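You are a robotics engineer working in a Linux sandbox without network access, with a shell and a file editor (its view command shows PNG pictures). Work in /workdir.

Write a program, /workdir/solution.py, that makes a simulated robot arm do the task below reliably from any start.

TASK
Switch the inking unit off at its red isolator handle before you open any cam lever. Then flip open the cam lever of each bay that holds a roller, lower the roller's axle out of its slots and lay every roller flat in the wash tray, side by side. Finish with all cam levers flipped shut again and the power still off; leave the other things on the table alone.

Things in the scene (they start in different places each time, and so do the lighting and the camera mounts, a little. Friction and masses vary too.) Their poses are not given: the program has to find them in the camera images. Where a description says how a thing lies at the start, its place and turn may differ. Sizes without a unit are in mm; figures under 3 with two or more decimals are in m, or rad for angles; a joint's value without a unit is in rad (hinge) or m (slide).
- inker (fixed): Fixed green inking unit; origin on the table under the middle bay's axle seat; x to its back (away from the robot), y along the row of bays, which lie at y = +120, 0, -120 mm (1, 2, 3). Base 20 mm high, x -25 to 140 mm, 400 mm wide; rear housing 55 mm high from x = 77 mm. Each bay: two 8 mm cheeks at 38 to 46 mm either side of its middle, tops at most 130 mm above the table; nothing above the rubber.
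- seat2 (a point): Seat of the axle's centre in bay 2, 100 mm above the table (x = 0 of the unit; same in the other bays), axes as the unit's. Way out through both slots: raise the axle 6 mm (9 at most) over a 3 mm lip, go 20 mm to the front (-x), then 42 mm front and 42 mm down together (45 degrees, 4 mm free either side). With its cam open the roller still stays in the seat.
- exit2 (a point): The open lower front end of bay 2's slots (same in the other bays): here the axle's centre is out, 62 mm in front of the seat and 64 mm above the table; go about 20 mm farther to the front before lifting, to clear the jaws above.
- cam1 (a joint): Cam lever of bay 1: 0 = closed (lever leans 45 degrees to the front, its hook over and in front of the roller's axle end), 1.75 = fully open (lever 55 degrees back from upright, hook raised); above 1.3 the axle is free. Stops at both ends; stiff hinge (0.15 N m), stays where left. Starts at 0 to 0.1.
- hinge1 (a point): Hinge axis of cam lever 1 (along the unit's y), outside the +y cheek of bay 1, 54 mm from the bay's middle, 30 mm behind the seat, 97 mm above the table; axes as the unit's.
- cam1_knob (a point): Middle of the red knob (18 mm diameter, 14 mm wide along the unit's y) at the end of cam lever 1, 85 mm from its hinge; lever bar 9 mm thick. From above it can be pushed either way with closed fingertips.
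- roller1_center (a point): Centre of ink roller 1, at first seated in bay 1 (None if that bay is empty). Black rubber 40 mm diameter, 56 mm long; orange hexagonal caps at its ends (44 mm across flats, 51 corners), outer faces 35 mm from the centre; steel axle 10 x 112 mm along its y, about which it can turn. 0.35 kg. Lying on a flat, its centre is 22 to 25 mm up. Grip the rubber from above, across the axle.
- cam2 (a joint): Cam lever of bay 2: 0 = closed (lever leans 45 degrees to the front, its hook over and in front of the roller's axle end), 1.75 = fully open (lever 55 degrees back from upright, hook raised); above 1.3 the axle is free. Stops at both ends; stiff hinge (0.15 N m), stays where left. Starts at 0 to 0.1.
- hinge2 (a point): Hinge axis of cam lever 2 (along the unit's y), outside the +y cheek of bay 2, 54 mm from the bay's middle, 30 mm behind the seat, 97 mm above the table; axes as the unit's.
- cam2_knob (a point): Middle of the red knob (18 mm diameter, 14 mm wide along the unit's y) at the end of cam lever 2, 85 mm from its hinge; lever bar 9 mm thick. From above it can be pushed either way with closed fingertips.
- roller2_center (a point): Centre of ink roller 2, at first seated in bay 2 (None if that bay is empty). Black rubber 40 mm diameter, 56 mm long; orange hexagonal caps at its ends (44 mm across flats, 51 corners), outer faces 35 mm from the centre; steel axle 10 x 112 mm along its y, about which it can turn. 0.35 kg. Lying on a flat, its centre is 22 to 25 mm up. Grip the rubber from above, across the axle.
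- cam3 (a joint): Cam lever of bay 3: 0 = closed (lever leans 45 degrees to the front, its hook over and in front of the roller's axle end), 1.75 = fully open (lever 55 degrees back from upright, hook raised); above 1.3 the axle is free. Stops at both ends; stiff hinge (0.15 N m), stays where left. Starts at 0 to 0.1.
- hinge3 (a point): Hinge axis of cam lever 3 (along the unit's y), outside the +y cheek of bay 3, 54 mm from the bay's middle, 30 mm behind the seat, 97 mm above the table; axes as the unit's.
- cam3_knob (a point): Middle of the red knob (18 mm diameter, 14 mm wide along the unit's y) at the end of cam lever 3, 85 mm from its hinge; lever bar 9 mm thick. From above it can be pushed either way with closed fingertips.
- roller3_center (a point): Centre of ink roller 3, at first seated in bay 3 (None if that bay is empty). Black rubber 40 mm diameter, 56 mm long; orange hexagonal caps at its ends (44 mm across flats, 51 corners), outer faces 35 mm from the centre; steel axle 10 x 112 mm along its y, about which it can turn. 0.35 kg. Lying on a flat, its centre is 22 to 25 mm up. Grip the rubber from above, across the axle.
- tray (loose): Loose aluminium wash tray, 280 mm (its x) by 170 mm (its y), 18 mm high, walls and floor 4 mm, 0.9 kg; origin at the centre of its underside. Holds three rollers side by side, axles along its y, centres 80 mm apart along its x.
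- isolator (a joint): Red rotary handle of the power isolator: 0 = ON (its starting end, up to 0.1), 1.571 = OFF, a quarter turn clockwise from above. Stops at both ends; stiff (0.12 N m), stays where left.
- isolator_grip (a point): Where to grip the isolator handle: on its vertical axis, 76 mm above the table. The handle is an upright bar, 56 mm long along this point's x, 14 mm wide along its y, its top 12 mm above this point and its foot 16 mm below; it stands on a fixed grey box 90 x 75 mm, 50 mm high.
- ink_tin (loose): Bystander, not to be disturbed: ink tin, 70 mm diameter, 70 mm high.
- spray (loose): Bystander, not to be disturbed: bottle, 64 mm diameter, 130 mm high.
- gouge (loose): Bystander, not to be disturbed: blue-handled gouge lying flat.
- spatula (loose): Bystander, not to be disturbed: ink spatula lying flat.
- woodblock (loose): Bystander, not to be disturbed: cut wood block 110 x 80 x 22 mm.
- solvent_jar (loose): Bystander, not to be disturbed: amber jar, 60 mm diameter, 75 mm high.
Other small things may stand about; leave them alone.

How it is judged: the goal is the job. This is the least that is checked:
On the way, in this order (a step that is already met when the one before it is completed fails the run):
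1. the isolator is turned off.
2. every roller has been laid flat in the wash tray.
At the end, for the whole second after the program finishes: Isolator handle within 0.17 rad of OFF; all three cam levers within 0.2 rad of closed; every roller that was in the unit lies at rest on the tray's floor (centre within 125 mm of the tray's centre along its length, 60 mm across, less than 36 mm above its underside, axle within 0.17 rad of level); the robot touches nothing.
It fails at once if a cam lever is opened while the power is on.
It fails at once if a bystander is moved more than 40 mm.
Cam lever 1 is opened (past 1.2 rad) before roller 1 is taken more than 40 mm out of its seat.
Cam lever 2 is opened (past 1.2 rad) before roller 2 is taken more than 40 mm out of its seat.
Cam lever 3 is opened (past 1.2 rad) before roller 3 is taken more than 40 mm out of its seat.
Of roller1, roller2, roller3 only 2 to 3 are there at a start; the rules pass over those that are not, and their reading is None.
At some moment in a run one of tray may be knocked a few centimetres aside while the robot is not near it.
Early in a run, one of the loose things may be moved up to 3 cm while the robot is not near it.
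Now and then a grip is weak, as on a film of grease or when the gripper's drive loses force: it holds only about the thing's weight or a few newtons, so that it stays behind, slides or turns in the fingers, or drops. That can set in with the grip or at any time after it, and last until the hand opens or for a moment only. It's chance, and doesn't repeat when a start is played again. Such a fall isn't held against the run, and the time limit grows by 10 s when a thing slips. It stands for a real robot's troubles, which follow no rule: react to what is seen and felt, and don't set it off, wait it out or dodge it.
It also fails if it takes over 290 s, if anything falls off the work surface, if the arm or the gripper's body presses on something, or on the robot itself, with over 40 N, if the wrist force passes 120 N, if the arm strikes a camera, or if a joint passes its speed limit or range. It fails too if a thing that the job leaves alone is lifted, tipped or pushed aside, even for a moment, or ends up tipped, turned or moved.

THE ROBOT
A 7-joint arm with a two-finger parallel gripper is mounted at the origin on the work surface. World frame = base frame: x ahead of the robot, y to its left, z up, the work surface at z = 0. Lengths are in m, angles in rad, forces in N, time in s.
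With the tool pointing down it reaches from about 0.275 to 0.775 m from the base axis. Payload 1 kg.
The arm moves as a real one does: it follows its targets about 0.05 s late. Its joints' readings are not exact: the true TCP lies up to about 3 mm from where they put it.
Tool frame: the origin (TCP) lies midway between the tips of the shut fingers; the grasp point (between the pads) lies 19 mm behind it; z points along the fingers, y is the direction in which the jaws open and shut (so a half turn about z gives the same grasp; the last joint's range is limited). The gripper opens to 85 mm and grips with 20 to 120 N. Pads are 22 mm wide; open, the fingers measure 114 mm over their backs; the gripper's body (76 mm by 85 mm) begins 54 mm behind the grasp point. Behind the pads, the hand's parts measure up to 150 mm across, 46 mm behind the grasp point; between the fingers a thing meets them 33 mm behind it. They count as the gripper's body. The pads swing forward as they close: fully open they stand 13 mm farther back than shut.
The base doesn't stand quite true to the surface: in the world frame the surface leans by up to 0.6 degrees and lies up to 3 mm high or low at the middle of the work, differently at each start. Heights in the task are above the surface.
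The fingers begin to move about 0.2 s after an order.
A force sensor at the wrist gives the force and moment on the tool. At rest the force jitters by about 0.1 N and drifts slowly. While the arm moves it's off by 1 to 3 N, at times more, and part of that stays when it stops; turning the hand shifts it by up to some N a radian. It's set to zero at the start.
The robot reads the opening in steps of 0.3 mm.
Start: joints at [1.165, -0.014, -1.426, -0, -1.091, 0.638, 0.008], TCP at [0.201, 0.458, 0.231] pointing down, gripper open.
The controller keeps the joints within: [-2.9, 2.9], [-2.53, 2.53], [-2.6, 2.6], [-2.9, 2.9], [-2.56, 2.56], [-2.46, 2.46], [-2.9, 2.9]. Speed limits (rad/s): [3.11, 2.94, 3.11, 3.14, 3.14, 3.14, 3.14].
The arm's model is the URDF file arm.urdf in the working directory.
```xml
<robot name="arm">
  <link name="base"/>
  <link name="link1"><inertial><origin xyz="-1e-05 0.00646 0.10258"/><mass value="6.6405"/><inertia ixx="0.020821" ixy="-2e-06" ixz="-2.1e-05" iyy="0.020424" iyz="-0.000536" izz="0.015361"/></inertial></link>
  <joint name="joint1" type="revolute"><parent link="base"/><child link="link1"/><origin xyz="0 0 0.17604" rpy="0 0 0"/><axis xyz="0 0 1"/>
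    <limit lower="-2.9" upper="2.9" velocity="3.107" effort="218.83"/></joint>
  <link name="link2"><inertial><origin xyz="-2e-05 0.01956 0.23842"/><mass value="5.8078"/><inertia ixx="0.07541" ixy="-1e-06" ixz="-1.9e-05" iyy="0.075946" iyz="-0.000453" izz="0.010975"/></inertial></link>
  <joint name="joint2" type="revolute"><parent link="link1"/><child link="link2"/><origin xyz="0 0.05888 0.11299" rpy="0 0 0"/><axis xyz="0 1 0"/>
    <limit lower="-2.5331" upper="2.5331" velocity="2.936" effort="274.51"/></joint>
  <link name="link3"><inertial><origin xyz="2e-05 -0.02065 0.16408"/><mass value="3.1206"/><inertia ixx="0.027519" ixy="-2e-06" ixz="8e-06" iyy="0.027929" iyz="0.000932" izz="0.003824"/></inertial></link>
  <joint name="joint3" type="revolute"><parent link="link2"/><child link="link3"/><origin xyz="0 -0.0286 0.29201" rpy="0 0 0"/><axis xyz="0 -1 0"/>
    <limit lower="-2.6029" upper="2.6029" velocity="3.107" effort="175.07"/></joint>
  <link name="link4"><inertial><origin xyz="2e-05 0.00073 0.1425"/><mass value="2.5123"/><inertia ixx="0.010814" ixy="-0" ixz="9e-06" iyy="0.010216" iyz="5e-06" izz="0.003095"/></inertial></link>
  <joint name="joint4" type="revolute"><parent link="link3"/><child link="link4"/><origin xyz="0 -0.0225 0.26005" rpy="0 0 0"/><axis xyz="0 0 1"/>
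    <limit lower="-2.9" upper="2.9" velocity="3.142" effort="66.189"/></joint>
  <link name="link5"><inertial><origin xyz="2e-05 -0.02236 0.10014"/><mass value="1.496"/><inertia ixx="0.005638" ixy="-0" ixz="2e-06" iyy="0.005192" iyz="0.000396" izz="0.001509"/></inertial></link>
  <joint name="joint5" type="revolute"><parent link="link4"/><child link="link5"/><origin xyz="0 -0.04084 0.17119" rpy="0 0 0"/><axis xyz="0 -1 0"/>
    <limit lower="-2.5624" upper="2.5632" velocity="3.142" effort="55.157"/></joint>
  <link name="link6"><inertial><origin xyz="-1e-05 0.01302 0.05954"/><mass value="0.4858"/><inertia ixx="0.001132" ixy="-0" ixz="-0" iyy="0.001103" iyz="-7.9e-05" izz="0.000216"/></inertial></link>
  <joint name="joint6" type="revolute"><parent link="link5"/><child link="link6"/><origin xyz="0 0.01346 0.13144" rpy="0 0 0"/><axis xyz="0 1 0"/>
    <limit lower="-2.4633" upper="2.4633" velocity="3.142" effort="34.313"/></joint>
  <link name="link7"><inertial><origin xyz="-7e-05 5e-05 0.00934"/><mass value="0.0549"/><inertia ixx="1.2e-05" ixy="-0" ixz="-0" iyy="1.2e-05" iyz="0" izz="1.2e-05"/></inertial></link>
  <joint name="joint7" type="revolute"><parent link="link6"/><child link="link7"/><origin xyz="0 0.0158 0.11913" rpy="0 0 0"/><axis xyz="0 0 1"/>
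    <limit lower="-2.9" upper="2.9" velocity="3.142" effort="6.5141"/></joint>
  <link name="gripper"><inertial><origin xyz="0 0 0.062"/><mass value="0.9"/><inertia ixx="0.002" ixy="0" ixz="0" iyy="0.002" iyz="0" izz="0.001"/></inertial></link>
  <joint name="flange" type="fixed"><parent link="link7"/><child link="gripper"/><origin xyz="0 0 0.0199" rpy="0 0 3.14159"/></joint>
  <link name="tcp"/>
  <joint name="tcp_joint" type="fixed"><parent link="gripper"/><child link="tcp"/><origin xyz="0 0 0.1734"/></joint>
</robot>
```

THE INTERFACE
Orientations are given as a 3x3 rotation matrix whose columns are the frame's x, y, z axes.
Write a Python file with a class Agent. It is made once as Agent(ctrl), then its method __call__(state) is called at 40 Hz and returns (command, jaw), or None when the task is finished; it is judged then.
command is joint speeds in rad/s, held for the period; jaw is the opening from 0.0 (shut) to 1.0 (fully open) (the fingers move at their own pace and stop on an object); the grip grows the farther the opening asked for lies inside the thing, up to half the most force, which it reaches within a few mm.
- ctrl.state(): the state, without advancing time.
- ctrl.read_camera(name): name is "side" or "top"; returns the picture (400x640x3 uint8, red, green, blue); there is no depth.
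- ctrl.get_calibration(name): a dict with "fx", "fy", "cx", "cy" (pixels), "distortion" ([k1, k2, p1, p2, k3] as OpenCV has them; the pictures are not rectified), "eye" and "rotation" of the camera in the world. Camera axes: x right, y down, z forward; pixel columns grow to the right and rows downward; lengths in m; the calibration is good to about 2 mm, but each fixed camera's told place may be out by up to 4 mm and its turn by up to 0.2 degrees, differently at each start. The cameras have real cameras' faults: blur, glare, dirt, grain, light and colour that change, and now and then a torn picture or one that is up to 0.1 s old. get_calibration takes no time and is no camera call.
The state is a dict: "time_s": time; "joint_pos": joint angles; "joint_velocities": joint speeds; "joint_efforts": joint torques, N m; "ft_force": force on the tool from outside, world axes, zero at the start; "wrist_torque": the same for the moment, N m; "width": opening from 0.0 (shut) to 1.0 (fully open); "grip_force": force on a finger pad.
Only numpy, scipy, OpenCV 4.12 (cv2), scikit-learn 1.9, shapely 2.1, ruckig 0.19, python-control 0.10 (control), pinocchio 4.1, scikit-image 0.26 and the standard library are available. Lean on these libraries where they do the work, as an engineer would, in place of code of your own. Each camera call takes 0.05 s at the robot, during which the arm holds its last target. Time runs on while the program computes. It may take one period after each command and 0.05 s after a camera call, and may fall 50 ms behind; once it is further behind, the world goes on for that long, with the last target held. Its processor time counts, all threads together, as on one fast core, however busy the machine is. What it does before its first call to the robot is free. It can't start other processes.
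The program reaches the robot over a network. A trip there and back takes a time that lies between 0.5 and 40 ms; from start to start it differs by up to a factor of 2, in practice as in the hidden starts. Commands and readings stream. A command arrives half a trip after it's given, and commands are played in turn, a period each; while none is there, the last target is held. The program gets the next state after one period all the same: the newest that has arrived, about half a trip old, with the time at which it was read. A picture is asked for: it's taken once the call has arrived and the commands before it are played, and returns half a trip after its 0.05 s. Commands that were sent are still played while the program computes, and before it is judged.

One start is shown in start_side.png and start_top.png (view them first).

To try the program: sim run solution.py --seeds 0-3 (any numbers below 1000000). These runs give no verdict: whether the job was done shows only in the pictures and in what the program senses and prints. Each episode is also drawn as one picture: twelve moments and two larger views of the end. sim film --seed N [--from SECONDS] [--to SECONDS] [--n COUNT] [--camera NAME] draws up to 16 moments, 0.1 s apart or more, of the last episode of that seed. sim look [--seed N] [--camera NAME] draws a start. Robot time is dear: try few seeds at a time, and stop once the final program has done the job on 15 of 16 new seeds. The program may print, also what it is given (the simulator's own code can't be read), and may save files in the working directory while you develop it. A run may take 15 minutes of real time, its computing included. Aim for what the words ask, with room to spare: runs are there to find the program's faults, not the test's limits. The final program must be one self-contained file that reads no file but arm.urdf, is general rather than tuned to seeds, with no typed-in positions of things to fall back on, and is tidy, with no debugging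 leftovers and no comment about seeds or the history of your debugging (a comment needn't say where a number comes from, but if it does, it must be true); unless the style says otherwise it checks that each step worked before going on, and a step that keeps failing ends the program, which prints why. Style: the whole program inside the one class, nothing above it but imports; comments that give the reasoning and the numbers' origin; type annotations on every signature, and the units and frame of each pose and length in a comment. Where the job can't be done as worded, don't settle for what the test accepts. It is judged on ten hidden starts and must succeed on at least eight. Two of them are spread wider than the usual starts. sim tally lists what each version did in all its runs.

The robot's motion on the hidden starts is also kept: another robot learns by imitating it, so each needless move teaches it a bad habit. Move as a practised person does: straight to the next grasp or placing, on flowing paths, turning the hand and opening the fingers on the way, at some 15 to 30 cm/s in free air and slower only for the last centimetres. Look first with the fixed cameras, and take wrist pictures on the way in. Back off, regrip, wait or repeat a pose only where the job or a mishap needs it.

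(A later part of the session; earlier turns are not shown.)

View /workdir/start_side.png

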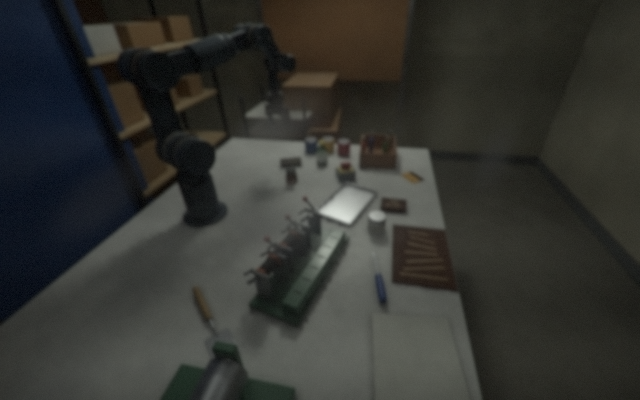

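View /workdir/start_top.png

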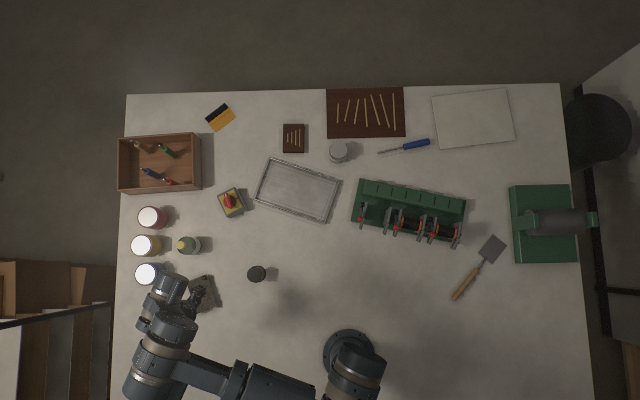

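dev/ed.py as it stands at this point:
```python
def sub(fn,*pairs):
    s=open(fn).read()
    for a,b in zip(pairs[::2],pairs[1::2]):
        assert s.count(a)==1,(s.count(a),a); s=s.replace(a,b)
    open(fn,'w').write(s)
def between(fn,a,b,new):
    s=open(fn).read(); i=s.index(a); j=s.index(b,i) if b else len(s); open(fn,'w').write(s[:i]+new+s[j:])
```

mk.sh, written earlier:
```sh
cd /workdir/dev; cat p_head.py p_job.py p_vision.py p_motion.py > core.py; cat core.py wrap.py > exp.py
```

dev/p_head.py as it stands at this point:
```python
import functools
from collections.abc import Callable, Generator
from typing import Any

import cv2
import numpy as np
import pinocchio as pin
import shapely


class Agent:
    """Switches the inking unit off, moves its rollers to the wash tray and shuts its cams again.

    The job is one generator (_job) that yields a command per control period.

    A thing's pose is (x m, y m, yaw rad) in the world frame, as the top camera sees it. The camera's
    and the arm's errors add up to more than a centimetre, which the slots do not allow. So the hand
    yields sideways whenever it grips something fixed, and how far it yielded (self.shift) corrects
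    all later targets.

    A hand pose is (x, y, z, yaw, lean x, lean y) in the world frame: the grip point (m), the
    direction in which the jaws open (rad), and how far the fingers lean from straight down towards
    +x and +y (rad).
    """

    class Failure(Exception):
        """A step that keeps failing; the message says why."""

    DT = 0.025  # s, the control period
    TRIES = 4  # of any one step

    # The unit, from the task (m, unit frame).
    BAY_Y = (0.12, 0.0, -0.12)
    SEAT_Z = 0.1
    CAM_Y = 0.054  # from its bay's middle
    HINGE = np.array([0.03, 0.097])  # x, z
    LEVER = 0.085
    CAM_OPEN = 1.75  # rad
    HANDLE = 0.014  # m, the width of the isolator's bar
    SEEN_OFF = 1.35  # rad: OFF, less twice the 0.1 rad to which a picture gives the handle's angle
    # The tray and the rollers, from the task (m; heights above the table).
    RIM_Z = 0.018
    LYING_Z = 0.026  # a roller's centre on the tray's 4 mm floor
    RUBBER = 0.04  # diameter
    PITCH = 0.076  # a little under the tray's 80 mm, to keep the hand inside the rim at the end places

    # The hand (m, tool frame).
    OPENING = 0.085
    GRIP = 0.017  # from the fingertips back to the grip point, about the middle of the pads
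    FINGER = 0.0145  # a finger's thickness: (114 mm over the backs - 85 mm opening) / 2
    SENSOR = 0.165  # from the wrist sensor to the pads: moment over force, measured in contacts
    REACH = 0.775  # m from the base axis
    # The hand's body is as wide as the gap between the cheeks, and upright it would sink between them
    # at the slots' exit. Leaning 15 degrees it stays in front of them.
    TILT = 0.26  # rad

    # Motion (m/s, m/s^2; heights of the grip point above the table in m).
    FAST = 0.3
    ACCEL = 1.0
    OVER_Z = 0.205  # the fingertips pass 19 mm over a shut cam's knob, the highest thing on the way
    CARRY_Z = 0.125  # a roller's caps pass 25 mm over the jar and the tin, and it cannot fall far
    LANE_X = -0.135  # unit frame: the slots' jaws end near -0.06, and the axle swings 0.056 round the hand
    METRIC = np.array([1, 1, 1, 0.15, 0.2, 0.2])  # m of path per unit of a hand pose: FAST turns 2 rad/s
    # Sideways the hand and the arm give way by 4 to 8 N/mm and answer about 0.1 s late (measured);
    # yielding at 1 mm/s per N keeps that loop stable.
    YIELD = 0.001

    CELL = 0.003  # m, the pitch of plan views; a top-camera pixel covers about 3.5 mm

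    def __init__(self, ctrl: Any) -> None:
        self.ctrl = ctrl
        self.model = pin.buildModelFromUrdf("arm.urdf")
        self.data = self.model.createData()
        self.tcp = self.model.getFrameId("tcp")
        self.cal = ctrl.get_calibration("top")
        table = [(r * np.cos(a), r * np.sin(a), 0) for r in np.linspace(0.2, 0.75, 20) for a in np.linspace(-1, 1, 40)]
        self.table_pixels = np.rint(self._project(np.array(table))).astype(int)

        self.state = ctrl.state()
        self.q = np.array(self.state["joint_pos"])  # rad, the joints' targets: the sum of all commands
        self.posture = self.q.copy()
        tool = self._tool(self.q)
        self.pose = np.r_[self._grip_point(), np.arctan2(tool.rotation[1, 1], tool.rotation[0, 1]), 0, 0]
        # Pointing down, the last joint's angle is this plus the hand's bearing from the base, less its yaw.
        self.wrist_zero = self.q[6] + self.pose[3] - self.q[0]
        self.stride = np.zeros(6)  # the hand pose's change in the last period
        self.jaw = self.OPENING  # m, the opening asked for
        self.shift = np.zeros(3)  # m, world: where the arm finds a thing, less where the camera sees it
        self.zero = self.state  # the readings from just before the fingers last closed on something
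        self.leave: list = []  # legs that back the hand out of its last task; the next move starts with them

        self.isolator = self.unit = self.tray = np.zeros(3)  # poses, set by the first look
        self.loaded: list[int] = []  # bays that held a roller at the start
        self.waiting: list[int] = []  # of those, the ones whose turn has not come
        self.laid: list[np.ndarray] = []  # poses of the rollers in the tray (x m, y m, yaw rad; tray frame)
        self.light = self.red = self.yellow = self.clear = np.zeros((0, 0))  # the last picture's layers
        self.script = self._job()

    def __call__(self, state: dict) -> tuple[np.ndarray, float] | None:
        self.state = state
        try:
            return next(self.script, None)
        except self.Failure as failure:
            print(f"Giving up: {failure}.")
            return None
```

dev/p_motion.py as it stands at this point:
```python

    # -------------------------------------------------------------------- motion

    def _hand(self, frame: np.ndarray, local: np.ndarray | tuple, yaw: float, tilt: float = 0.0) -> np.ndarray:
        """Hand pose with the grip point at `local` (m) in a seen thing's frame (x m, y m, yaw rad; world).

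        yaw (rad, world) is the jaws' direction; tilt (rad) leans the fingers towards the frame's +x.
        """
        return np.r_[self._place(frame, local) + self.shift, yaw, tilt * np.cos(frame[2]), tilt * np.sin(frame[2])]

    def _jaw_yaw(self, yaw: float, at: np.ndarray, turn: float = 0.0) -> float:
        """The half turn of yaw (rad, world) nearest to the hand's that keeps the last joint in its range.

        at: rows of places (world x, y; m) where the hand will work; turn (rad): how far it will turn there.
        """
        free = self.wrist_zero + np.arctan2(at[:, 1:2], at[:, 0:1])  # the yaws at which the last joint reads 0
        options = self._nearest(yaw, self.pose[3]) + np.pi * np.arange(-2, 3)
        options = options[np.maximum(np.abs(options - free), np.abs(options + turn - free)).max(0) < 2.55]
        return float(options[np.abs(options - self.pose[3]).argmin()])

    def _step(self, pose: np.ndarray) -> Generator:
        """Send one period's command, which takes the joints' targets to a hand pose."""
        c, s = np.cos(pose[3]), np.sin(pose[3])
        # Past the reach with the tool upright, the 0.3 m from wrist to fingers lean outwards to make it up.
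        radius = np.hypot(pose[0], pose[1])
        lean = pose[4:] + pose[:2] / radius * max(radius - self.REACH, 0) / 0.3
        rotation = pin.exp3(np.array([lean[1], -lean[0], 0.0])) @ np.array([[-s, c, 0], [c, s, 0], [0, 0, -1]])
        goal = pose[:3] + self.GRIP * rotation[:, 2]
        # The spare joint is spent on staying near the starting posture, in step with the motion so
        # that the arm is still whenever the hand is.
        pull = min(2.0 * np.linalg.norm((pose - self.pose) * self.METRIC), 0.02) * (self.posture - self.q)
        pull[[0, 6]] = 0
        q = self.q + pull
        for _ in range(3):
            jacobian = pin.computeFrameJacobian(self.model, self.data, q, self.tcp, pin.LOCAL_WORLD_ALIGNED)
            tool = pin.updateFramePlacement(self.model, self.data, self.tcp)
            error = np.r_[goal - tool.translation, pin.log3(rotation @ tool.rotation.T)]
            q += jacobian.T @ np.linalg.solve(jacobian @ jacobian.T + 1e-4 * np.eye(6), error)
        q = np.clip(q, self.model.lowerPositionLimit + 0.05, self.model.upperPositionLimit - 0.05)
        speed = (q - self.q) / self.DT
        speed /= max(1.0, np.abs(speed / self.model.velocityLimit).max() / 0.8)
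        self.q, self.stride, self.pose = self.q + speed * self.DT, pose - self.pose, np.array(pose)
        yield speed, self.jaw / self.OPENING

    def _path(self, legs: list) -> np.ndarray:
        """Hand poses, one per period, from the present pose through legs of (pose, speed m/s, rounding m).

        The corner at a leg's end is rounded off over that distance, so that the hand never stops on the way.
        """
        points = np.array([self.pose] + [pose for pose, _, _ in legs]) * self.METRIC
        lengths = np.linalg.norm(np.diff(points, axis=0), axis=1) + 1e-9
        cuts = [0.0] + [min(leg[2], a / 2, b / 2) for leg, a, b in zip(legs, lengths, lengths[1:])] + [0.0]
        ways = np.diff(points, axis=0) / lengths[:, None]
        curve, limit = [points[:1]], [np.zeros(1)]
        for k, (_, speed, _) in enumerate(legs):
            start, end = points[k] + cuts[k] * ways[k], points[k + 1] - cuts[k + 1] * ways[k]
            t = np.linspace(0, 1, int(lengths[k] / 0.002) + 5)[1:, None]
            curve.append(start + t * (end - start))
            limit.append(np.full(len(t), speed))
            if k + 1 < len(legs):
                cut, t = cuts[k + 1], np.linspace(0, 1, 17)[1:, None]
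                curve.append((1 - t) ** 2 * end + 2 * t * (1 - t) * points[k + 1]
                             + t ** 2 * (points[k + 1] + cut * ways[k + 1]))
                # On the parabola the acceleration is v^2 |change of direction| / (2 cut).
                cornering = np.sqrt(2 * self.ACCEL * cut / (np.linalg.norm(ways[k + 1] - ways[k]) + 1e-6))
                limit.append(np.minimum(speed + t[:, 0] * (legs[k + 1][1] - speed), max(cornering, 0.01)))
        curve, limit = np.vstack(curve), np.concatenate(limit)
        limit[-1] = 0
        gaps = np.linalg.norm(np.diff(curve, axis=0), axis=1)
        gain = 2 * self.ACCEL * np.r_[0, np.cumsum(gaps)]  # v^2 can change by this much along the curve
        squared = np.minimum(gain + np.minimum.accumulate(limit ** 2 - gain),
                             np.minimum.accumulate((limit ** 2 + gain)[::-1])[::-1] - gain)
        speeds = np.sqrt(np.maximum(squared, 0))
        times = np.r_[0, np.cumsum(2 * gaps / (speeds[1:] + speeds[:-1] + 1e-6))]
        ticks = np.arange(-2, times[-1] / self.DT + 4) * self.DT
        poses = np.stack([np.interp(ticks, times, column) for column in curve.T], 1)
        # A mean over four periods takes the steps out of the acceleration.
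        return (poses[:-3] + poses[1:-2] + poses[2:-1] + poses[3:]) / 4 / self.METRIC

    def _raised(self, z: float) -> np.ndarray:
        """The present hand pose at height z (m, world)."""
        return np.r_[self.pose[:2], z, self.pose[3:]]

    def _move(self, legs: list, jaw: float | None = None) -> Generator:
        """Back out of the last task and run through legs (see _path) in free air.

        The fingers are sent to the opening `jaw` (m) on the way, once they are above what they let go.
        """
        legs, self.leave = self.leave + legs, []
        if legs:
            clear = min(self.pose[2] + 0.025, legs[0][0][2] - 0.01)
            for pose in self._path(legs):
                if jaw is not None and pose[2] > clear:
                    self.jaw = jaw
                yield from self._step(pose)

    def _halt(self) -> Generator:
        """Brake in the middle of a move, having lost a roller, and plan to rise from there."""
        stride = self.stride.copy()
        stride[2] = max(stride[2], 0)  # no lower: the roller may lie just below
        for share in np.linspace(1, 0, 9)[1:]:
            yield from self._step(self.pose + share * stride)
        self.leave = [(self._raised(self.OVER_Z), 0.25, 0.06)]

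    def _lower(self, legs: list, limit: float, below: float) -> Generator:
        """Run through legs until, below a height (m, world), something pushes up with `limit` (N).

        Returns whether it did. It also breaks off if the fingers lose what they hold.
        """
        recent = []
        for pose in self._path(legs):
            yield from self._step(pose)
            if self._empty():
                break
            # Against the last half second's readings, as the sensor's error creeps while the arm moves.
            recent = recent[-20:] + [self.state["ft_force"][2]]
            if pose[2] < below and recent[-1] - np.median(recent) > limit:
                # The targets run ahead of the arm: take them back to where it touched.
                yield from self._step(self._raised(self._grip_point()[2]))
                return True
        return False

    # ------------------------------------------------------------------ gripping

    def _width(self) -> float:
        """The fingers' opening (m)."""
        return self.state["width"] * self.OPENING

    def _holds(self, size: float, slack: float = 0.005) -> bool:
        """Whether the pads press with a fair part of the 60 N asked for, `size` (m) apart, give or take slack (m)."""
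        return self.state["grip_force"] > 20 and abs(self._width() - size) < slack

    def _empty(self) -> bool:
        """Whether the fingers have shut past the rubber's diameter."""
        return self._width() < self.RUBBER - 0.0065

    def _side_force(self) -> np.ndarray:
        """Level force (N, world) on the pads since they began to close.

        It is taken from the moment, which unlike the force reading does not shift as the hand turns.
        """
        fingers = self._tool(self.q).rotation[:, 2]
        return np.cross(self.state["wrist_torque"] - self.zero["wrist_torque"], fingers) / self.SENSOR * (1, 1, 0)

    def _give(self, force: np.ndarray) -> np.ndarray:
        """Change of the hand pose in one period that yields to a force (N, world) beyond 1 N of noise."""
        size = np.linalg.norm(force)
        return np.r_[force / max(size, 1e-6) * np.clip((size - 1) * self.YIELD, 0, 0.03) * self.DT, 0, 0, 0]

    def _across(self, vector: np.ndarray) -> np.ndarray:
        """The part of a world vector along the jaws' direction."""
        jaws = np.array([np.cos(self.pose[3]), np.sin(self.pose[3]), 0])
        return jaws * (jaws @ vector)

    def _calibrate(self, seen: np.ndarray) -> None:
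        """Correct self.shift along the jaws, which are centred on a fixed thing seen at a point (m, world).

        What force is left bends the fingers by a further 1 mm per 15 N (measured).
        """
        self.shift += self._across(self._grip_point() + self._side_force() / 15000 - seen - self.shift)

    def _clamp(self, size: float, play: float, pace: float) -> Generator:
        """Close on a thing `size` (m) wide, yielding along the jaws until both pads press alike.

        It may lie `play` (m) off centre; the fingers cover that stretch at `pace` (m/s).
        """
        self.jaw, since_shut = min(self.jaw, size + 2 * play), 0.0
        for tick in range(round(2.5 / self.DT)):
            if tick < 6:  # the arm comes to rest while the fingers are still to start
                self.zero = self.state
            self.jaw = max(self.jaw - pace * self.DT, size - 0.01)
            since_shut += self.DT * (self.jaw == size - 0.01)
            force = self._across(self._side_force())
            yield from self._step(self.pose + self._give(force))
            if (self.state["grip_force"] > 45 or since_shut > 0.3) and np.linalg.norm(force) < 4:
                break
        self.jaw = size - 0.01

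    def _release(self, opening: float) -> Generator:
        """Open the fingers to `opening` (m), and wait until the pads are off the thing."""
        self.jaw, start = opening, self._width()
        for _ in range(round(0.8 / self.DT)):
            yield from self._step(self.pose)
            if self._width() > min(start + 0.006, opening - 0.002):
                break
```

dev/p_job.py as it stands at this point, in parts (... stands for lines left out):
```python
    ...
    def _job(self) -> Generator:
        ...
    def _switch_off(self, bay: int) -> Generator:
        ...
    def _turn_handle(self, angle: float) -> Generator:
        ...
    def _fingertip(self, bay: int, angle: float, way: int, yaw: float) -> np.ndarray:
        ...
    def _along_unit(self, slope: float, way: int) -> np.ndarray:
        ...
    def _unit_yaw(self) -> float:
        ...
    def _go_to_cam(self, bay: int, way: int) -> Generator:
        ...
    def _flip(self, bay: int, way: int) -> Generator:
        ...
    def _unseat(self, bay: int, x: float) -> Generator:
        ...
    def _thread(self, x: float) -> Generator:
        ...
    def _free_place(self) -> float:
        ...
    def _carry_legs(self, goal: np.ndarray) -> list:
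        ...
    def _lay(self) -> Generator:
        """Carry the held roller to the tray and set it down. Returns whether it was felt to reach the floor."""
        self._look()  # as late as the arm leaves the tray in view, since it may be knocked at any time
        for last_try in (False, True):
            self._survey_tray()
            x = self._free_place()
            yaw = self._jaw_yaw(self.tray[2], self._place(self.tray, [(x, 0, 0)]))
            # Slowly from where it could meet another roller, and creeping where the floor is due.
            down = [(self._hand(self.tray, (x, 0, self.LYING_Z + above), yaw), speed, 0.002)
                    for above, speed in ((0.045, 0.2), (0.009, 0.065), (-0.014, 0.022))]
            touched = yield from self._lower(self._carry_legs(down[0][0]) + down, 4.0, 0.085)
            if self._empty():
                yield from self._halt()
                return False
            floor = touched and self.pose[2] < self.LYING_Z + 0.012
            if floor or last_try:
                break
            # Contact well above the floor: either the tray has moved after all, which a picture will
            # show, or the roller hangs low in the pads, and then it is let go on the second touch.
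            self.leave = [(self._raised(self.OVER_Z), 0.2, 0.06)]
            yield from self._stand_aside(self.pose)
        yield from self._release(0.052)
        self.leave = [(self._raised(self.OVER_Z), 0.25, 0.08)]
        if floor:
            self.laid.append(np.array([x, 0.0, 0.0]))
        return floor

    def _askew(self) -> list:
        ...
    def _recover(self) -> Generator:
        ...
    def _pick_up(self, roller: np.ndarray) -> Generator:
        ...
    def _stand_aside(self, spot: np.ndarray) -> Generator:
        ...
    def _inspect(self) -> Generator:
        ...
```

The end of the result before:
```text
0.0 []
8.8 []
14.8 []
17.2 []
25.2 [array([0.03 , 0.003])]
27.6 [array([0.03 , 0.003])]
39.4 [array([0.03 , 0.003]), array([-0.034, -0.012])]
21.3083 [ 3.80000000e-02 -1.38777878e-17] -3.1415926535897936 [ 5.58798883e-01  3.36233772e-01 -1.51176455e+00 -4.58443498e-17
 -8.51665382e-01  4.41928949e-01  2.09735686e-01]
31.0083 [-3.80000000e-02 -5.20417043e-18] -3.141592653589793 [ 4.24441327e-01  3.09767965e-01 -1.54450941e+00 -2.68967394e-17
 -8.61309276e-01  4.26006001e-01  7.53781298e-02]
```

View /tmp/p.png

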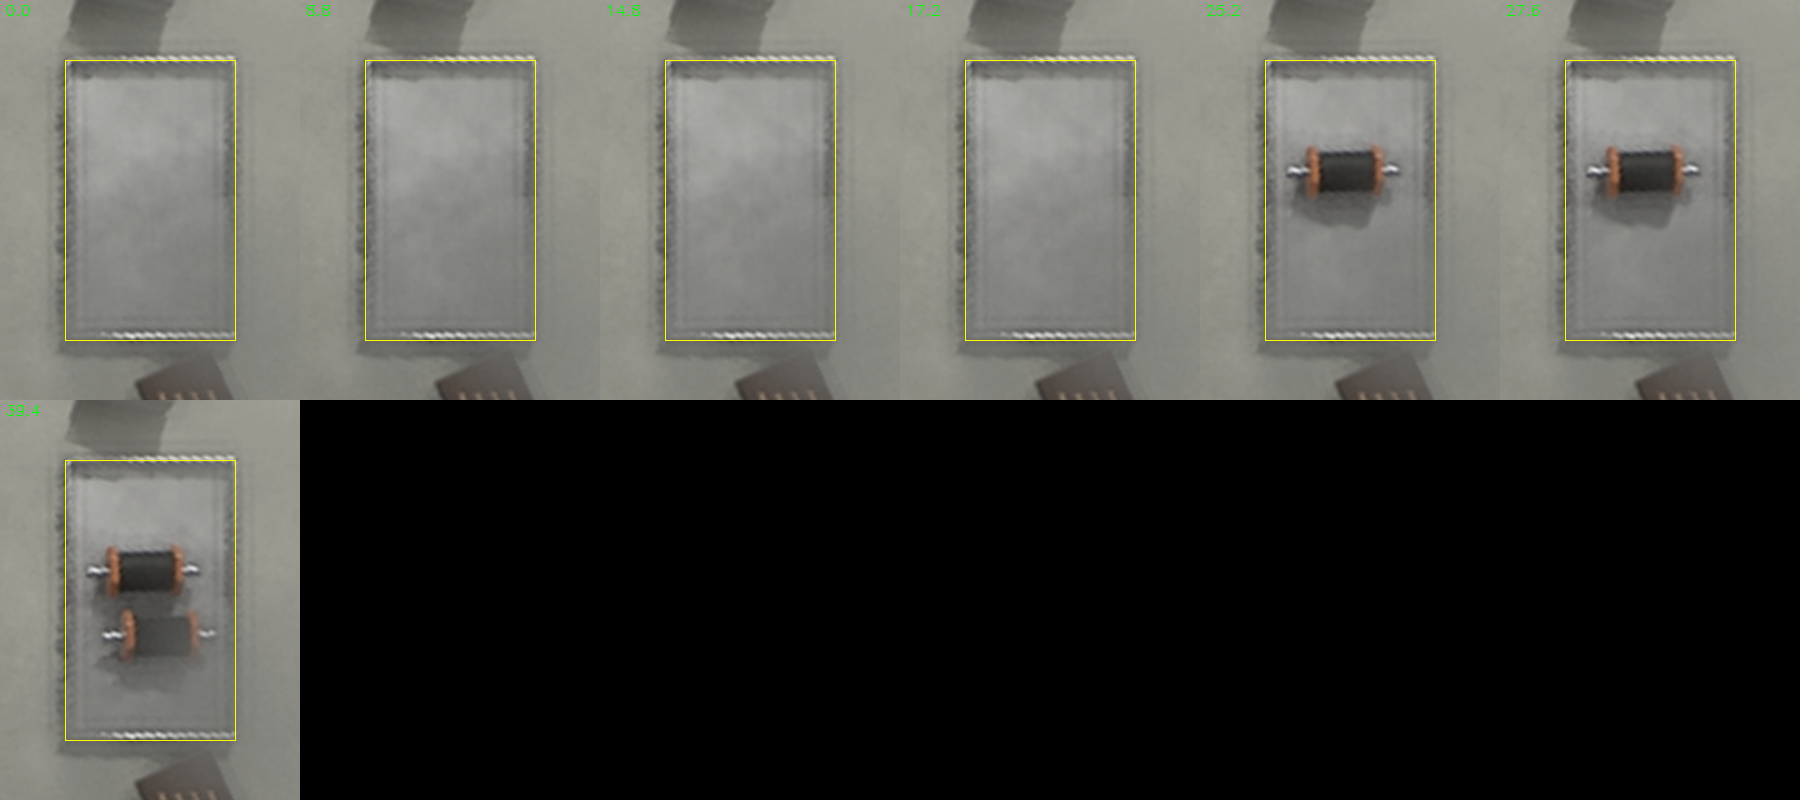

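```bash
cd /workdir/dev; python - <<'E'
from ed import *
sub('p_head.py',"        self.leave: list","        self.weakest = 0.0  # N, the least grip force since then\n        self.leave: list",
"        self.state = state\n","        self.state = state\n        self.weakest = min(self.weakest, state[\"grip_force\"])\n",
"    def __call__(self, state: dict) -> tuple[np.ndarray, float] | None:\n","    def __call__(self, state: dict) -> tuple[np.ndarray, float] | None:\n        \"\"\"The next joint speeds (rad/s) and opening (0 to 1), or None at the end.\"\"\"\n")
sub('p_motion.py',"                break\n        self.jaw = size - 0.01\n","                break\n        self.jaw, self.weakest = size - 0.01, self.state[\"grip_force\"]\n")
sub('p_job.py',"            floor = touched and self.pose[2] < self.LYING_Z + 0.012\n","            # If the grip was felt to sag on the way, the roller has slid down the pads and touches early.\n            floor = touched and self.pose[2] < self.LYING_Z + (0.012 if self.weakest > 45 else 0.025)\n",
"or the roller hangs low in the pads, and then it is let go on the second touch.","or the roller has slid unnoticed, and then it is let go on the second touch.")
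E
sh mk.sh; cp core.py ../solution.py; awk 'length>120{print FILENAME": "FNR}' ../solution.py; python -m pyflakes ../solution.py; cat -n ../solution.py | sed -n 1,420p
```

```bash
cd /workdir; cat -n solution.py | sed -n '421,$p' | grep -v '^ *[0-9]*\s*$' | cut -c8- | head -c 29500
```

```text
     1	import functools
     2	from collections.abc import Callable, Generator
     3	from typing import Any
     4	
     5	import cv2
     6	import numpy as np
     7	import pinocchio as pin
     8	import shapely
     9	
    10	
    11	class Agent:
    12	    """Switches the inking unit off, moves its rollers to the wash tray and shuts its cams again.
    13	
    14	    The job is one generator (_job) that yields a command per control period.
    15	
    16	    A thing's pose is (x m, y m, yaw rad) in the world frame, as the top camera sees it. The camera's
    17	    and the arm's errors add up to more than a centimetre, which the slots do not allow. So the hand
    18	    yields sideways whenever it grips something fixed, and how far it yielded (self.shift) corrects
    19	    all later targets.
    20	
    21	    A hand pose is (x, y, z, yaw, lean x, lean y) in the world frame: the grip point (m), the
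    22	    direction in which the jaws open (rad), and how far the fingers lean from straight down towards
    23	    +x and +y (rad).
    24	    """
    25	
    26	    class Failure(Exception):
    27	        """A step that keeps failing; the message says why."""
    28	
    29	    DT = 0.025  # s, the control period
    30	    TRIES = 4  # of any one step
    31	
    32	    # The unit, from the task (m, unit frame).
    33	    BAY_Y = (0.12, 0.0, -0.12)
    34	    SEAT_Z = 0.1
    35	    CAM_Y = 0.054  # from its bay's middle
    36	    HINGE = np.array([0.03, 0.097])  # x, z
    37	    LEVER = 0.085
    38	    CAM_OPEN = 1.75  # rad
    39	    HANDLE = 0.014  # m, the width of the isolator's bar
    40	    SEEN_OFF = 1.35  # rad: OFF, less twice the 0.1 rad to which a picture gives the handle's angle
    41	    # The tray and the rollers, from the task (m; heights above the table).
    42	    RIM_Z = 0.018
    43	    LYING_Z = 0.026  # a roller's centre on the tray's 4 mm floor
    44	    RUBBER = 0.04  # diameter
    45	    PITCH = 0.076  # a little under the tray's 80 mm, to keep the hand inside the rim at the end places
    46	
    47	    # The hand (m, tool frame).
    48	    OPENING = 0.085
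    49	    GRIP = 0.017  # from the fingertips back to the grip point, about the middle of the pads
    50	    FINGER = 0.0145  # a finger's thickness: (114 mm over the backs - 85 mm opening) / 2
    51	    SENSOR = 0.165  # from the wrist sensor to the pads: moment over force, measured in contacts
    52	    REACH = 0.775  # m from the base axis
    53	    # The hand's body is as wide as the gap between the cheeks, and upright it would sink between them
    54	    # at the slots' exit. Leaning 15 degrees it stays in front of them.
    55	    TILT = 0.26  # rad
    56	
    57	    # Motion (m/s, m/s^2; heights of the grip point above the table in m).
    58	    FAST = 0.3
    59	    ACCEL = 1.0
    60	    OVER_Z = 0.205  # the fingertips pass 19 mm over a shut cam's knob, the highest thing on the way
    61	    CARRY_Z = 0.125  # a roller's caps pass 25 mm over the jar and the tin, and it cannot fall far
    62	    LANE_X = -0.135  # unit frame: the slots' jaws end near -0.06, and the axle swings 0.056 round the hand
    63	    METRIC = np.array([1, 1, 1, 0.15, 0.2, 0.2])  # m of path per unit of a hand pose: FAST turns 2 rad/s
    64	    # Sideways the hand and the arm give way by 4 to 8 N/mm and answer about 0.1 s late (measured);
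    65	    # yielding at 1 mm/s per N keeps that loop stable.
    66	    YIELD = 0.001
    67	
    68	    CELL = 0.003  # m, the pitch of plan views; a top-camera pixel covers about 3.5 mm
    69	
    70	    def __init__(self, ctrl: Any) -> None:
    71	        self.ctrl = ctrl
    72	        self.model = pin.buildModelFromUrdf("arm.urdf")
    73	        self.data = self.model.createData()
    74	        self.tcp = self.model.getFrameId("tcp")
    75	        self.cal = ctrl.get_calibration("top")
    76	        table = [(r * np.cos(a), r * np.sin(a), 0) for r in np.linspace(0.2, 0.75, 20) for a in np.linspace(-1, 1, 40)]
    77	        self.table_pixels = np.rint(self._project(np.array(table))).astype(int)
    78	
    79	        self.state = ctrl.state()
    80	        self.q = np.array(self.state["joint_pos"])  # rad, the joints' targets: the sum of all commands
    81	        self.posture = self.q.copy()
    82	        tool = self._tool(self.q)
    83	        self.pose = np.r_[self._grip_point(), np.arctan2(tool.rotation[1, 1], tool.rotation[0, 1]), 0, 0]
    84	        # Pointing down, the last joint's angle is this plus the hand's bearing from the base, less its yaw.
    85	        self.wrist_zero = self.q[6] + self.pose[3] - self.q[0]
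    86	        self.stride = np.zeros(6)  # the hand pose's change in the last period
    87	        self.jaw = self.OPENING  # m, the opening asked for
    88	        self.shift = np.zeros(3)  # m, world: where the arm finds a thing, less where the camera sees it
    89	        self.zero = self.state  # the readings from just before the fingers last closed on something
    90	        self.weakest = 0.0  # N, the least grip force since then
    91	        self.leave: list = []  # legs that back the hand out of its last task; the next move starts with them
    92	
    93	        self.isolator = self.unit = self.tray = np.zeros(3)  # poses, set by the first look
    94	        self.loaded: list[int] = []  # bays that held a roller at the start
    95	        self.waiting: list[int] = []  # of those, the ones whose turn has not come
    96	        self.laid: list[np.ndarray] = []  # poses of the rollers in the tray (x m, y m, yaw rad; tray frame)
    97	        self.light = self.red = self.yellow = self.clear = np.zeros((0, 0))  # the last picture's layers
    98	        self.script = self._job()
    99	
   100	    def __call__(self, state: dict) -> tuple[np.ndarray, float] | None:
   101	        """The next joint speeds (rad/s) and opening (0 to 1), or None at the end."""
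   102	        self.state = state
   103	        self.weakest = min(self.weakest, state["grip_force"])
   104	        try:
   105	            return next(self.script, None)
   106	        except self.Failure as failure:
   107	            print(f"Giving up: {failure}.")
   108	            return None
   109	
   110	    # ------------------------------------------------------------------- the job
   111	
   112	    def _job(self) -> Generator:
   113	        """The whole task. Cams are opened going away from the tray, so that each step starts near the last."""
   114	        self._look(3)
   115	        self.isolator = self._find_isolator()
   116	        self.unit, self.loaded = self._find_unit()
   117	        self.tray = self._find_tray()
   118	        side = self._local(self.unit, self.tray)[1]
   119	        bays = self.loaded if side > 0 else self.loaded[::-1]
   120	        self.waiting = list(bays)
   121	
   122	        yield from self._switch_off(bays[0])
   123	        for bay in bays:
   124	            yield from self._flip(bay, 1)
   125	        while self.waiting:
   126	            bay = self.waiting.pop()
   127	            if not ((yield from self._unseat(bay, 0.0)) and (yield from self._lay())):
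   128	                yield from self._recover()
   129	        for bay in bays:
   130	            yield from self._flip(bay, -1)
   131	        yield from self._inspect()
   132	        print(f"Done: power off, {len(self.laid)} rollers in the tray, cams shut.")
   133	
   134	    def _switch_off(self, bay: int) -> Generator:
   135	        """Turn the isolator off, and see that it is off from where the first bay's cam will be pushed."""
   136	        angle = self.isolator[3]
   137	        for _ in range(self.TRIES):
   138	            stopped = yield from self._turn_handle(angle)
   139	            if stopped:
   140	                yield from self._go_to_cam(bay, 1)
   141	                self._look()
   142	                if self._handle_angle() < self.SEEN_OFF:  # one torn picture is no reason to go back
   143	                    self._look(3)
   144	            if not (stopped and self._visible(self._place(self.isolator, (0, 0, 0.07)))):
   145	                self.leave = [(self._raised(self.OVER_Z), 0.2, 0.03)]
   146	                yield from self._stand_aside(self.isolator)
   147	            angle = self._handle_angle()
   148	            if stopped and angle > self.SEEN_OFF:
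   149	                return
   150	            self.leave = [(self._raised(self.OVER_Z), 0.2, 0.03)]
   151	        raise self.Failure("the isolator will not turn off")
   152	
   153	    def _turn_handle(self, angle: float) -> Generator:
   154	        """Grip the handle, at a joint angle (rad), and turn it clockwise. Returns whether its stop was felt."""
   155	        box, rest = self.isolator, max(np.pi / 2 - angle, 0.1)
   156	        axis = self._place(box, (0, 0, 0))
   157	        yaw = self._jaw_yaw(box[2] - angle + np.pi / 2, box[None], -rest)
   158	        # Only the top 15 mm of the handle are gripped: that keeps the wide part of the hand above the
   159	        # bottle, which may stand close by. The opening leaves 20 mm to either side for the camera's error.
   160	        yield from self._move([(self._hand(box, (0, 0, self.OVER_Z), yaw), self.FAST, 0.06),
   161	                               (self._hand(box, (0, 0, 0.12), yaw), 0.2, 0.01),
   162	                               (self._hand(box, (0, 0, 0.073 + self.GRIP), yaw), 0.1, 0)], 0.054)
   163	        stopped, slow = False, yaw - rest + 0.08  # the yaw (rad) from which the stop is felt for
   164	        for _ in range(self.TRIES):
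   165	            yield from self._clamp(self.HANDLE, 0.014, 0.05)
   166	            if self._holds(self.HANDLE):
   167	                # The pads centre the hand across the bar; before and after the turn that gives both directions.
   168	                self._calibrate(axis)
   169	                legs = [(np.r_[self.pose[:3], min(to, self.pose[3] - 0.01), 0, 0], speed, 0.005)
   170	                        for to, speed in ((slow, 0.2), (slow - 0.35, 0.05))]
   171	                give = np.zeros(6)
   172	                for pose in self._path(legs):
   173	                    give += self._give(self._side_force())
   174	                    yield from self._step(pose + give)
   175	                    if not self._holds(self.HANDLE):
   176	                        break
   177	                    # Turning takes about 0.2 N m (measured); three times that is the stop.
   178	                    if pose[3] < slow and self.state["wrist_torque"][2] - self.zero["wrist_torque"][2] > 0.6:
   179	                        self._calibrate(axis)
   180	                        stopped = True
   181	                        break
   182	            slipped = not self._holds(self.HANDLE)
   183	            yield from self._release(0.04)
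   184	            if stopped or not slipped:
   185	                break
   186	        self.leave = [(self._raised(self.OVER_Z), 0.25, 0.07)]
   187	        return stopped
   188	
   189	    def _fingertip(self, bay: int, angle: float, way: int, yaw: float) -> np.ndarray:
   190	        """Hand pose in which the shut fingers push a cam (way 1: open, -1: shut) at a joint angle (rad).
   191	
   192	        The pads are grippy, and a knob that has to slide up them jams. So the fingers rise faster than
   193	        the knob, and friction helps. Past upright the fingertips' edge bears on the 9 mm bar instead.
   194	        """
   195	        lean = way * (angle - np.pi / 4)  # rad from upright, in the direction of the push
   196	        depth = np.interp(lean, (-0.96, -0.35, 0, 0.8), (0.018, 0.012, 0.011, 0.008))  # m below the knob's centre
   197	        gap = max(0.009, depth * np.tan(lean) + 0.0045 / np.cos(lean))  # m behind the knob's centre
   198	        x, z = self._knob(angle)
   199	        return self._hand(self.unit, (x - way * (gap + self.FINGER), self.BAY_Y[bay] + self.CAM_Y,
   200	                                      z - depth + self.GRIP), yaw)
   201	
   202	    def _along_unit(self, slope: float, way: int) -> np.ndarray:
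   203	        """Change of a hand pose for 1 m towards the unit's back (way 1) or front (-1), rising at slope (rad)."""
   204	        level = way * np.cos(slope)
   205	        return np.array([level * np.cos(self.unit[2]), level * np.sin(self.unit[2]), np.sin(slope), 0, 0, 0])
   206	
   207	    def _unit_yaw(self) -> float:
   208	        """The jaws' direction (rad, world) for all work at the unit: along its x."""
   209	        return self._jaw_yaw(self.unit[2], self._place(self.unit, [(0, 0.18, 0), (0, -0.12, 0)]))
   210	
   211	    def _go_to_cam(self, bay: int, way: int) -> Generator:
   212	        """Shut the fingers and bring them down 11 mm short of a cam's knob and 6 mm below where they will touch.
   213	
   214	        Any deeper, and the knob would meet the fingers' wider part, some 30 mm above the tips.
   215	        """
   216	        start = (self._fingertip(bay, 0.03 if way > 0 else self.CAM_OPEN, way, self._unit_yaw())
   217	                 - 0.011 * self._along_unit(0, way) - 0.006 * self._along_unit(np.pi / 2, way))
   218	        if np.abs(start - self.pose).max() > 1e-6:
   219	            above = start.copy()
   220	            above[2] = self.OVER_Z
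   221	            yield from self._move([(above, self.FAST, 0.03), (start, 0.2, 0)], 0.0)
   222	
   223	    def _flip(self, bay: int, way: int) -> Generator:
   224	        """Push a cam open (way 1) or shut (-1). Its stop, felt at the end of the arc, proves that it got there."""
   225	        first, last = (0.03, self.CAM_OPEN) if way > 0 else (self.CAM_OPEN, 0.0)
   226	        for _ in range(self.TRIES):
   227	            yield from self._go_to_cam(bay, way)
   228	            yaw, forces, stopped = self.pose[3], [], False
   229	            # The knob is met on a line that is already a little steeper than its arc.
   230	            arc = [(self._fingertip(bay, first, way, yaw)
   231	                    - 0.007 * self._along_unit(abs(first - np.pi / 4) + 0.1, way), 0.08, 0.003)]
   232	            arc += [(self._fingertip(bay, angle, way, yaw), 0.16 if k else 0.08, 0.01)
   233	                    for k, angle in enumerate(np.linspace(first, last - way * 0.08, 9))]
   234	            end = self._fingertip(bay, last, way, yaw)
   235	            beyond = end + 0.02 * self._along_unit(-abs(last - np.pi / 4), way)
   236	            for pose in self._path(arc + [(beyond, 0.03, 0)]):
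   237	                yield from self._step(pose)
   238	                # Pushing takes 2 to 5 N, and a little more while the knob sticks at the start.
   239	                forces.append(self.state["ft_force"])
   240	                force = np.linalg.norm(forces[-1] - np.median(forces, axis=0))
   241	                stopped = force > 8 and np.linalg.norm(pose - beyond) < 0.03
   242	                if stopped or force > 45:
   243	                    break
   244	            # Straight up from an open cam, whose hook stands just behind the fingers; a little
   245	            # backwards from a shut one, so as not to drag its knob along.
   246	            up = self._raised(self.OVER_Z) + (way < 0) * 0.015 * self._along_unit(0, 1)
   247	            self.leave = [(up, 0.25, 0.03)]
   248	            if stopped:
   249	                return
   250	        raise self.Failure(f"cam {bay + 1} will not {'open' if way > 0 else 'shut'}")
   251	
   252	    def _unseat(self, bay: int, x: float) -> Generator:
   253	        """Grip a bay's roller, x (m, unit frame) along its slots, and bring it out. Returns whether it is held."""
   254	        yaw = self._unit_yaw()
   255	        place = functools.partial(self._hand, self.unit, yaw=yaw, tilt=self.TILT)
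   256	        y, slope = self.BAY_Y[bay], np.tan(self.TILT)
   257	        yield from self._move([(place((x - slope * (self.OVER_Z - self.SEAT_Z), y, self.OVER_Z)), self.FAST, 0.05),
   258	                               (place((x - slope * 0.035, y, self.SEAT_Z + 0.035)), 0.2, 0.01),
   259	                               (place((x, y, self.SEAT_Z)), 0.1, 0)], 0.062)
   260	        self._look()  # the arm is off the tray now, and has to pause anyway
   261	        self._survey_tray()
   262	        for _ in range(self.TRIES):
   263	            yield from self._clamp(self.RUBBER, 0.007, 0.035)
   264	            if self._holds(self.RUBBER):
   265	                if x == 0:
   266	                    self._calibrate(self._place(self.unit, (0, y, self.SEAT_Z)))
   267	                if (yield from self._thread(x)):
   268	                    return True
   269	            gone = self._empty()
   270	            yield from self._release(0.056)
   271	            if gone:
   272	                break
   273	        back = self._raised(self.OVER_Z) + slope * (self.OVER_Z - self.pose[2]) * self._along_unit(0, -1)
   274	        self.leave = [(back, 0.15, 0.04)]
   275	        return False
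   276	
   277	    def _thread(self, x: float) -> Generator:
   278	        """Lead the gripped roller from x (m, unit frame) through its slots. Returns whether it came out.
   279	
   280	        The way is measured from where the roller was gripped, so errors in the unit's height drop out.
   281	        If it sticks, or the grip goes weak, it is put back where it was.
   282	        """
   283	        start = self.pose.copy()
   284	        front, up = self._along_unit(0, -1), np.array([0, 0, 1, 0, 0, 0])
   285	        # Friction in the joints makes the hand rise 2 to 4 mm too far at first (measured), so only 4 of
   286	        # the 6 mm are asked for at once. Off the seat the roller already lies on the 3 mm lip.
   287	        top = start + (0.004 if x == 0 else 0.001) * up
   288	        bend = top + max(0.02 + x, 0.001) * front + 0.001 * up
   289	        out = bend + 0.042 * (front - up)
   290	        trail, give = [start], np.zeros(6)
   291	        for pose in self._path([(top, 0.03, 0.001), (bend, 0.05, 0.005), (out, 0.09, 0.004),
   292	                                (out + 0.035 * front, 0.16, 0.0)]):
   293	            force = self.state["ft_force"] - self.zero["ft_force"] + (0, 0, 3.4)  # N, less the roller's weight
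   294	            # Up and down the arm is ten times as stiff as sideways, so it yields that much more slowly.
   295	            give += self._give(force * (0, 0, 0.1))
   296	            yield from self._step(pose + give)
   297	            trail.append(self.pose)
   298	            if self._empty():
   299	                yield from self._halt()
   300	                return False
   301	            inside = (pose - out) @ front < -0.004
   302	            if inside and (np.linalg.norm(force[:2]) > 25 or abs(force[2]) > 60 or not self._holds(self.RUBBER)):
   303	                for back in trail[::-1]:
   304	                    yield from self._step(back)
   305	                return False
   306	        return True
   307	
   308	    def _free_place(self) -> float:
   309	        """Where (m, along the tray's x) the next roller goes. The row is filled from its far end."""
   310	        count = len(self.loaded)
   311	        row = (np.arange(count) - (count - 1) / 2) * self.PITCH
   312	        if self._local(self.tray, self.unit)[0] < 0:
   313	            row = row[::-1]
   314	        if not self.laid:
   315	            return float(row[0])
   316	        taken, _, turned = np.transpose(self.laid)
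   317	        wanted = next((x for x in row if np.abs(taken - x).min() > self.PITCH / 2), row[-1])
   318	        # The opened fingers reach 40 mm to either side. If a neighbour has rolled or turned, they keep
   319	        # clear of it as far as the rim allows.
   320	        options = np.arange(-0.088, 0.089, 0.002)
   321	        needed = 0.043 + 0.024 * np.cos(turned) + 0.05 * np.abs(np.sin(turned))
   322	        crowding = np.maximum(needed - np.abs(options[:, None] - taken), 0).max(1)
   323	        return float(options[np.argmin(10 * crowding + np.abs(options - wanted))])
   324	
   325	    def _carry_legs(self, goal: np.ndarray) -> list:
   326	        """Legs that take a held roller to a hand pose over the tray, round the unit's front, turning on the way."""
   327	        here, there = self._local(self.unit, self.pose - np.r_[self.shift, 0, 0, 0]), self._local(self.unit, goal)
   328	        side = np.sign(there[1])
   329	        # Only a roller that was dropped beside or behind the unit has to go over it.
   330	        z = self.OVER_Z + 0.02 if here[0] >= 0 and side * here[1] < 0.23 else self.CARRY_Z
   331	        points = [self._raised(z)[:3]]
   332	        if here[0] < 0 and side * here[1] < 0.23:
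   333	            points = [self._place(self.unit, (min(here[0], self.LANE_X), here[1] + side * 0.02, z)) + self.shift]
   334	            if there[0] > self.LANE_X + 0.01:
   335	                points.append(self._place(self.unit, (self.LANE_X + 0.01, side * 0.245, z)) + self.shift)
   336	        points.append(np.r_[goal[:2], z])
   337	        done = np.r_[0, np.cumsum(np.linalg.norm(np.diff(points, axis=0), axis=1))] + 1e-9
   338	        legs = [(np.r_[point, self.pose[3:] + (goal - self.pose)[3:] * share], self.FAST, 0.06)
   339	                for point, share in zip(points, done / done[-1])]
   340	        legs[0] = (legs[0][0], 0.2, 0.03)
   341	        legs[0][0][3:] = self.pose[3:]
   342	        return legs
   343	
   344	    def _lay(self) -> Generator:
   345	        """Carry the held roller to the tray and set it down. Returns whether it was felt to reach the floor."""
   346	        self._look()  # as late as the arm leaves the tray in view, since it may be knocked at any time
   347	        for last_try in (False, True):
   348	            self._survey_tray()
   349	            x = self._free_place()
   350	            yaw = self._jaw_yaw(self.tray[2], self._place(self.tray, [(x, 0, 0)]))
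   351	            # Slowly from where it could meet another roller, and creeping where the floor is due.
   352	            down = [(self._hand(self.tray, (x, 0, self.LYING_Z + above), yaw), speed, 0.002)
   353	                    for above, speed in ((0.045, 0.2), (0.009, 0.065), (-0.014, 0.022))]
   354	            touched = yield from self._lower(self._carry_legs(down[0][0]) + down, 4.0, 0.085)
   355	            if self._empty():
   356	                yield from self._halt()
   357	                return False
   358	            # If the grip was felt to sag on the way, the roller has slid down the pads and touches early.
   359	            floor = touched and self.pose[2] < self.LYING_Z + (0.012 if self.weakest > 45 else 0.025)
   360	            if floor or last_try:
   361	                break
   362	            # Contact well above the floor: either the tray has moved after all, which a picture will
   363	            # show, or the roller has slid unnoticed, and then it is let go on the second touch.
   364	            self.leave = [(self._raised(self.OVER_Z), 0.2, 0.06)]
   365	            yield from self._stand_aside(self.pose)
   366	        yield from self._release(0.052)
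   367	        self.leave = [(self._raised(self.OVER_Z), 0.25, 0.08)]
   368	        if floor:
   369	            self.laid.append(np.array([x, 0.0, 0.0]))
   370	        return floor
   371	
   372	    def _askew(self) -> list:
   373	        """Indices into self.laid of the rollers that lie over 20 degrees off the row, the worst first."""
   374	        turned = np.abs([spot[2] for spot in self.laid])
   375	        return [k for k in np.argsort(-turned) if turned[k] > 0.35]
   376	
   377	    def _recover(self) -> Generator:
   378	        """A roller did not reach its place in the hand: find it, wherever it is, and bring it there."""
   379	        due = len(self.loaded) - len(self.waiting)
   380	        tidyings, blanks = 0, 0
   381	        for _ in range(3 * self.TRIES):
   382	            yield from self._stand_aside(self.pose)
   383	            strays = self._survey()
   384	            seated = [(bay, x) for bay in self.loaded
   385	                      if bay not in self.waiting and (x := self._roller_in_bay(bay)) is not None]
   386	            short = len(self.laid) < due
   387	            if short and seated:
   388	                held = yield from self._unseat(*seated[0])
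   389	            elif short and strays:
   390	                held = yield from self._pick_up(strays[0])
   391	            elif self._askew() and tidyings < self.TRIES:  # it may also lie across one, and hide it
   392	                tidyings += 1
   393	                x, y, turned = self.laid.pop(self._askew()[0])
   394	                held = yield from self._pick_up(np.r_[self._place(self.tray, (x, y, 0))[:2], self.tray[2] + turned])
   395	            elif not short:
   396	                if self._askew():
   397	                    print("A roller lies askew in the tray, and the fingers find no room to straighten it.")
   398	                return
   399	            else:
   400	                blanks += 1  # it may be under the arm, so the next picture is taken with the arm elsewhere
   401	                if blanks == self.TRIES:
   402	                    raise self.Failure("a roller slipped from the hand and is not to be seen")
   403	                continue
   404	            if held and (yield from self._lay()) and len(self.laid) >= due and not self._askew():
   405	                return
   406	        raise self.Failure("a roller slipped from the hand and could not be brought to the tray")
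   407	
   408	    def _pick_up(self, roller: np.ndarray) -> Generator:
   409	        """Grip a roller that lies at a pose (world; axle along its y). Returns whether it is held."""
   410	        roller = np.array([roller[0], roller[1], self._nearest(roller[2], self.unit[2])])
   411	        x, y = self._local(self.unit, roller)
   412	        # Close to the unit the hand's body may come down on a cheek, and that must stay well under 40 N.
   413	        cramped = -0.12 < x < 0.15 and abs(y) < 0.24
   414	        tilt = self.TILT if cramped and x < 0 else 0.0
   415	        yaw = self._jaw_yaw(roller[2], roller[None])
   416	        above, near, low, down = (self._hand(roller, (np.tan(tilt) * (0.023 - z), 0, z), yaw, tilt)
   417	                                  for z in (self.OVER_Z, 0.105, 0.06, 0.023))
   418	        yield from self._move([(above, self.FAST, 0.04), (near, 0.2, 0)], 0.06)
   419	        legs = [(low, 0.018 if cramped else 0.06, 0.002), (down, 0.018 if cramped else 0.03, 0)]
   420	        if (yield from self._lower(legs, 5.0, near[2])):
```

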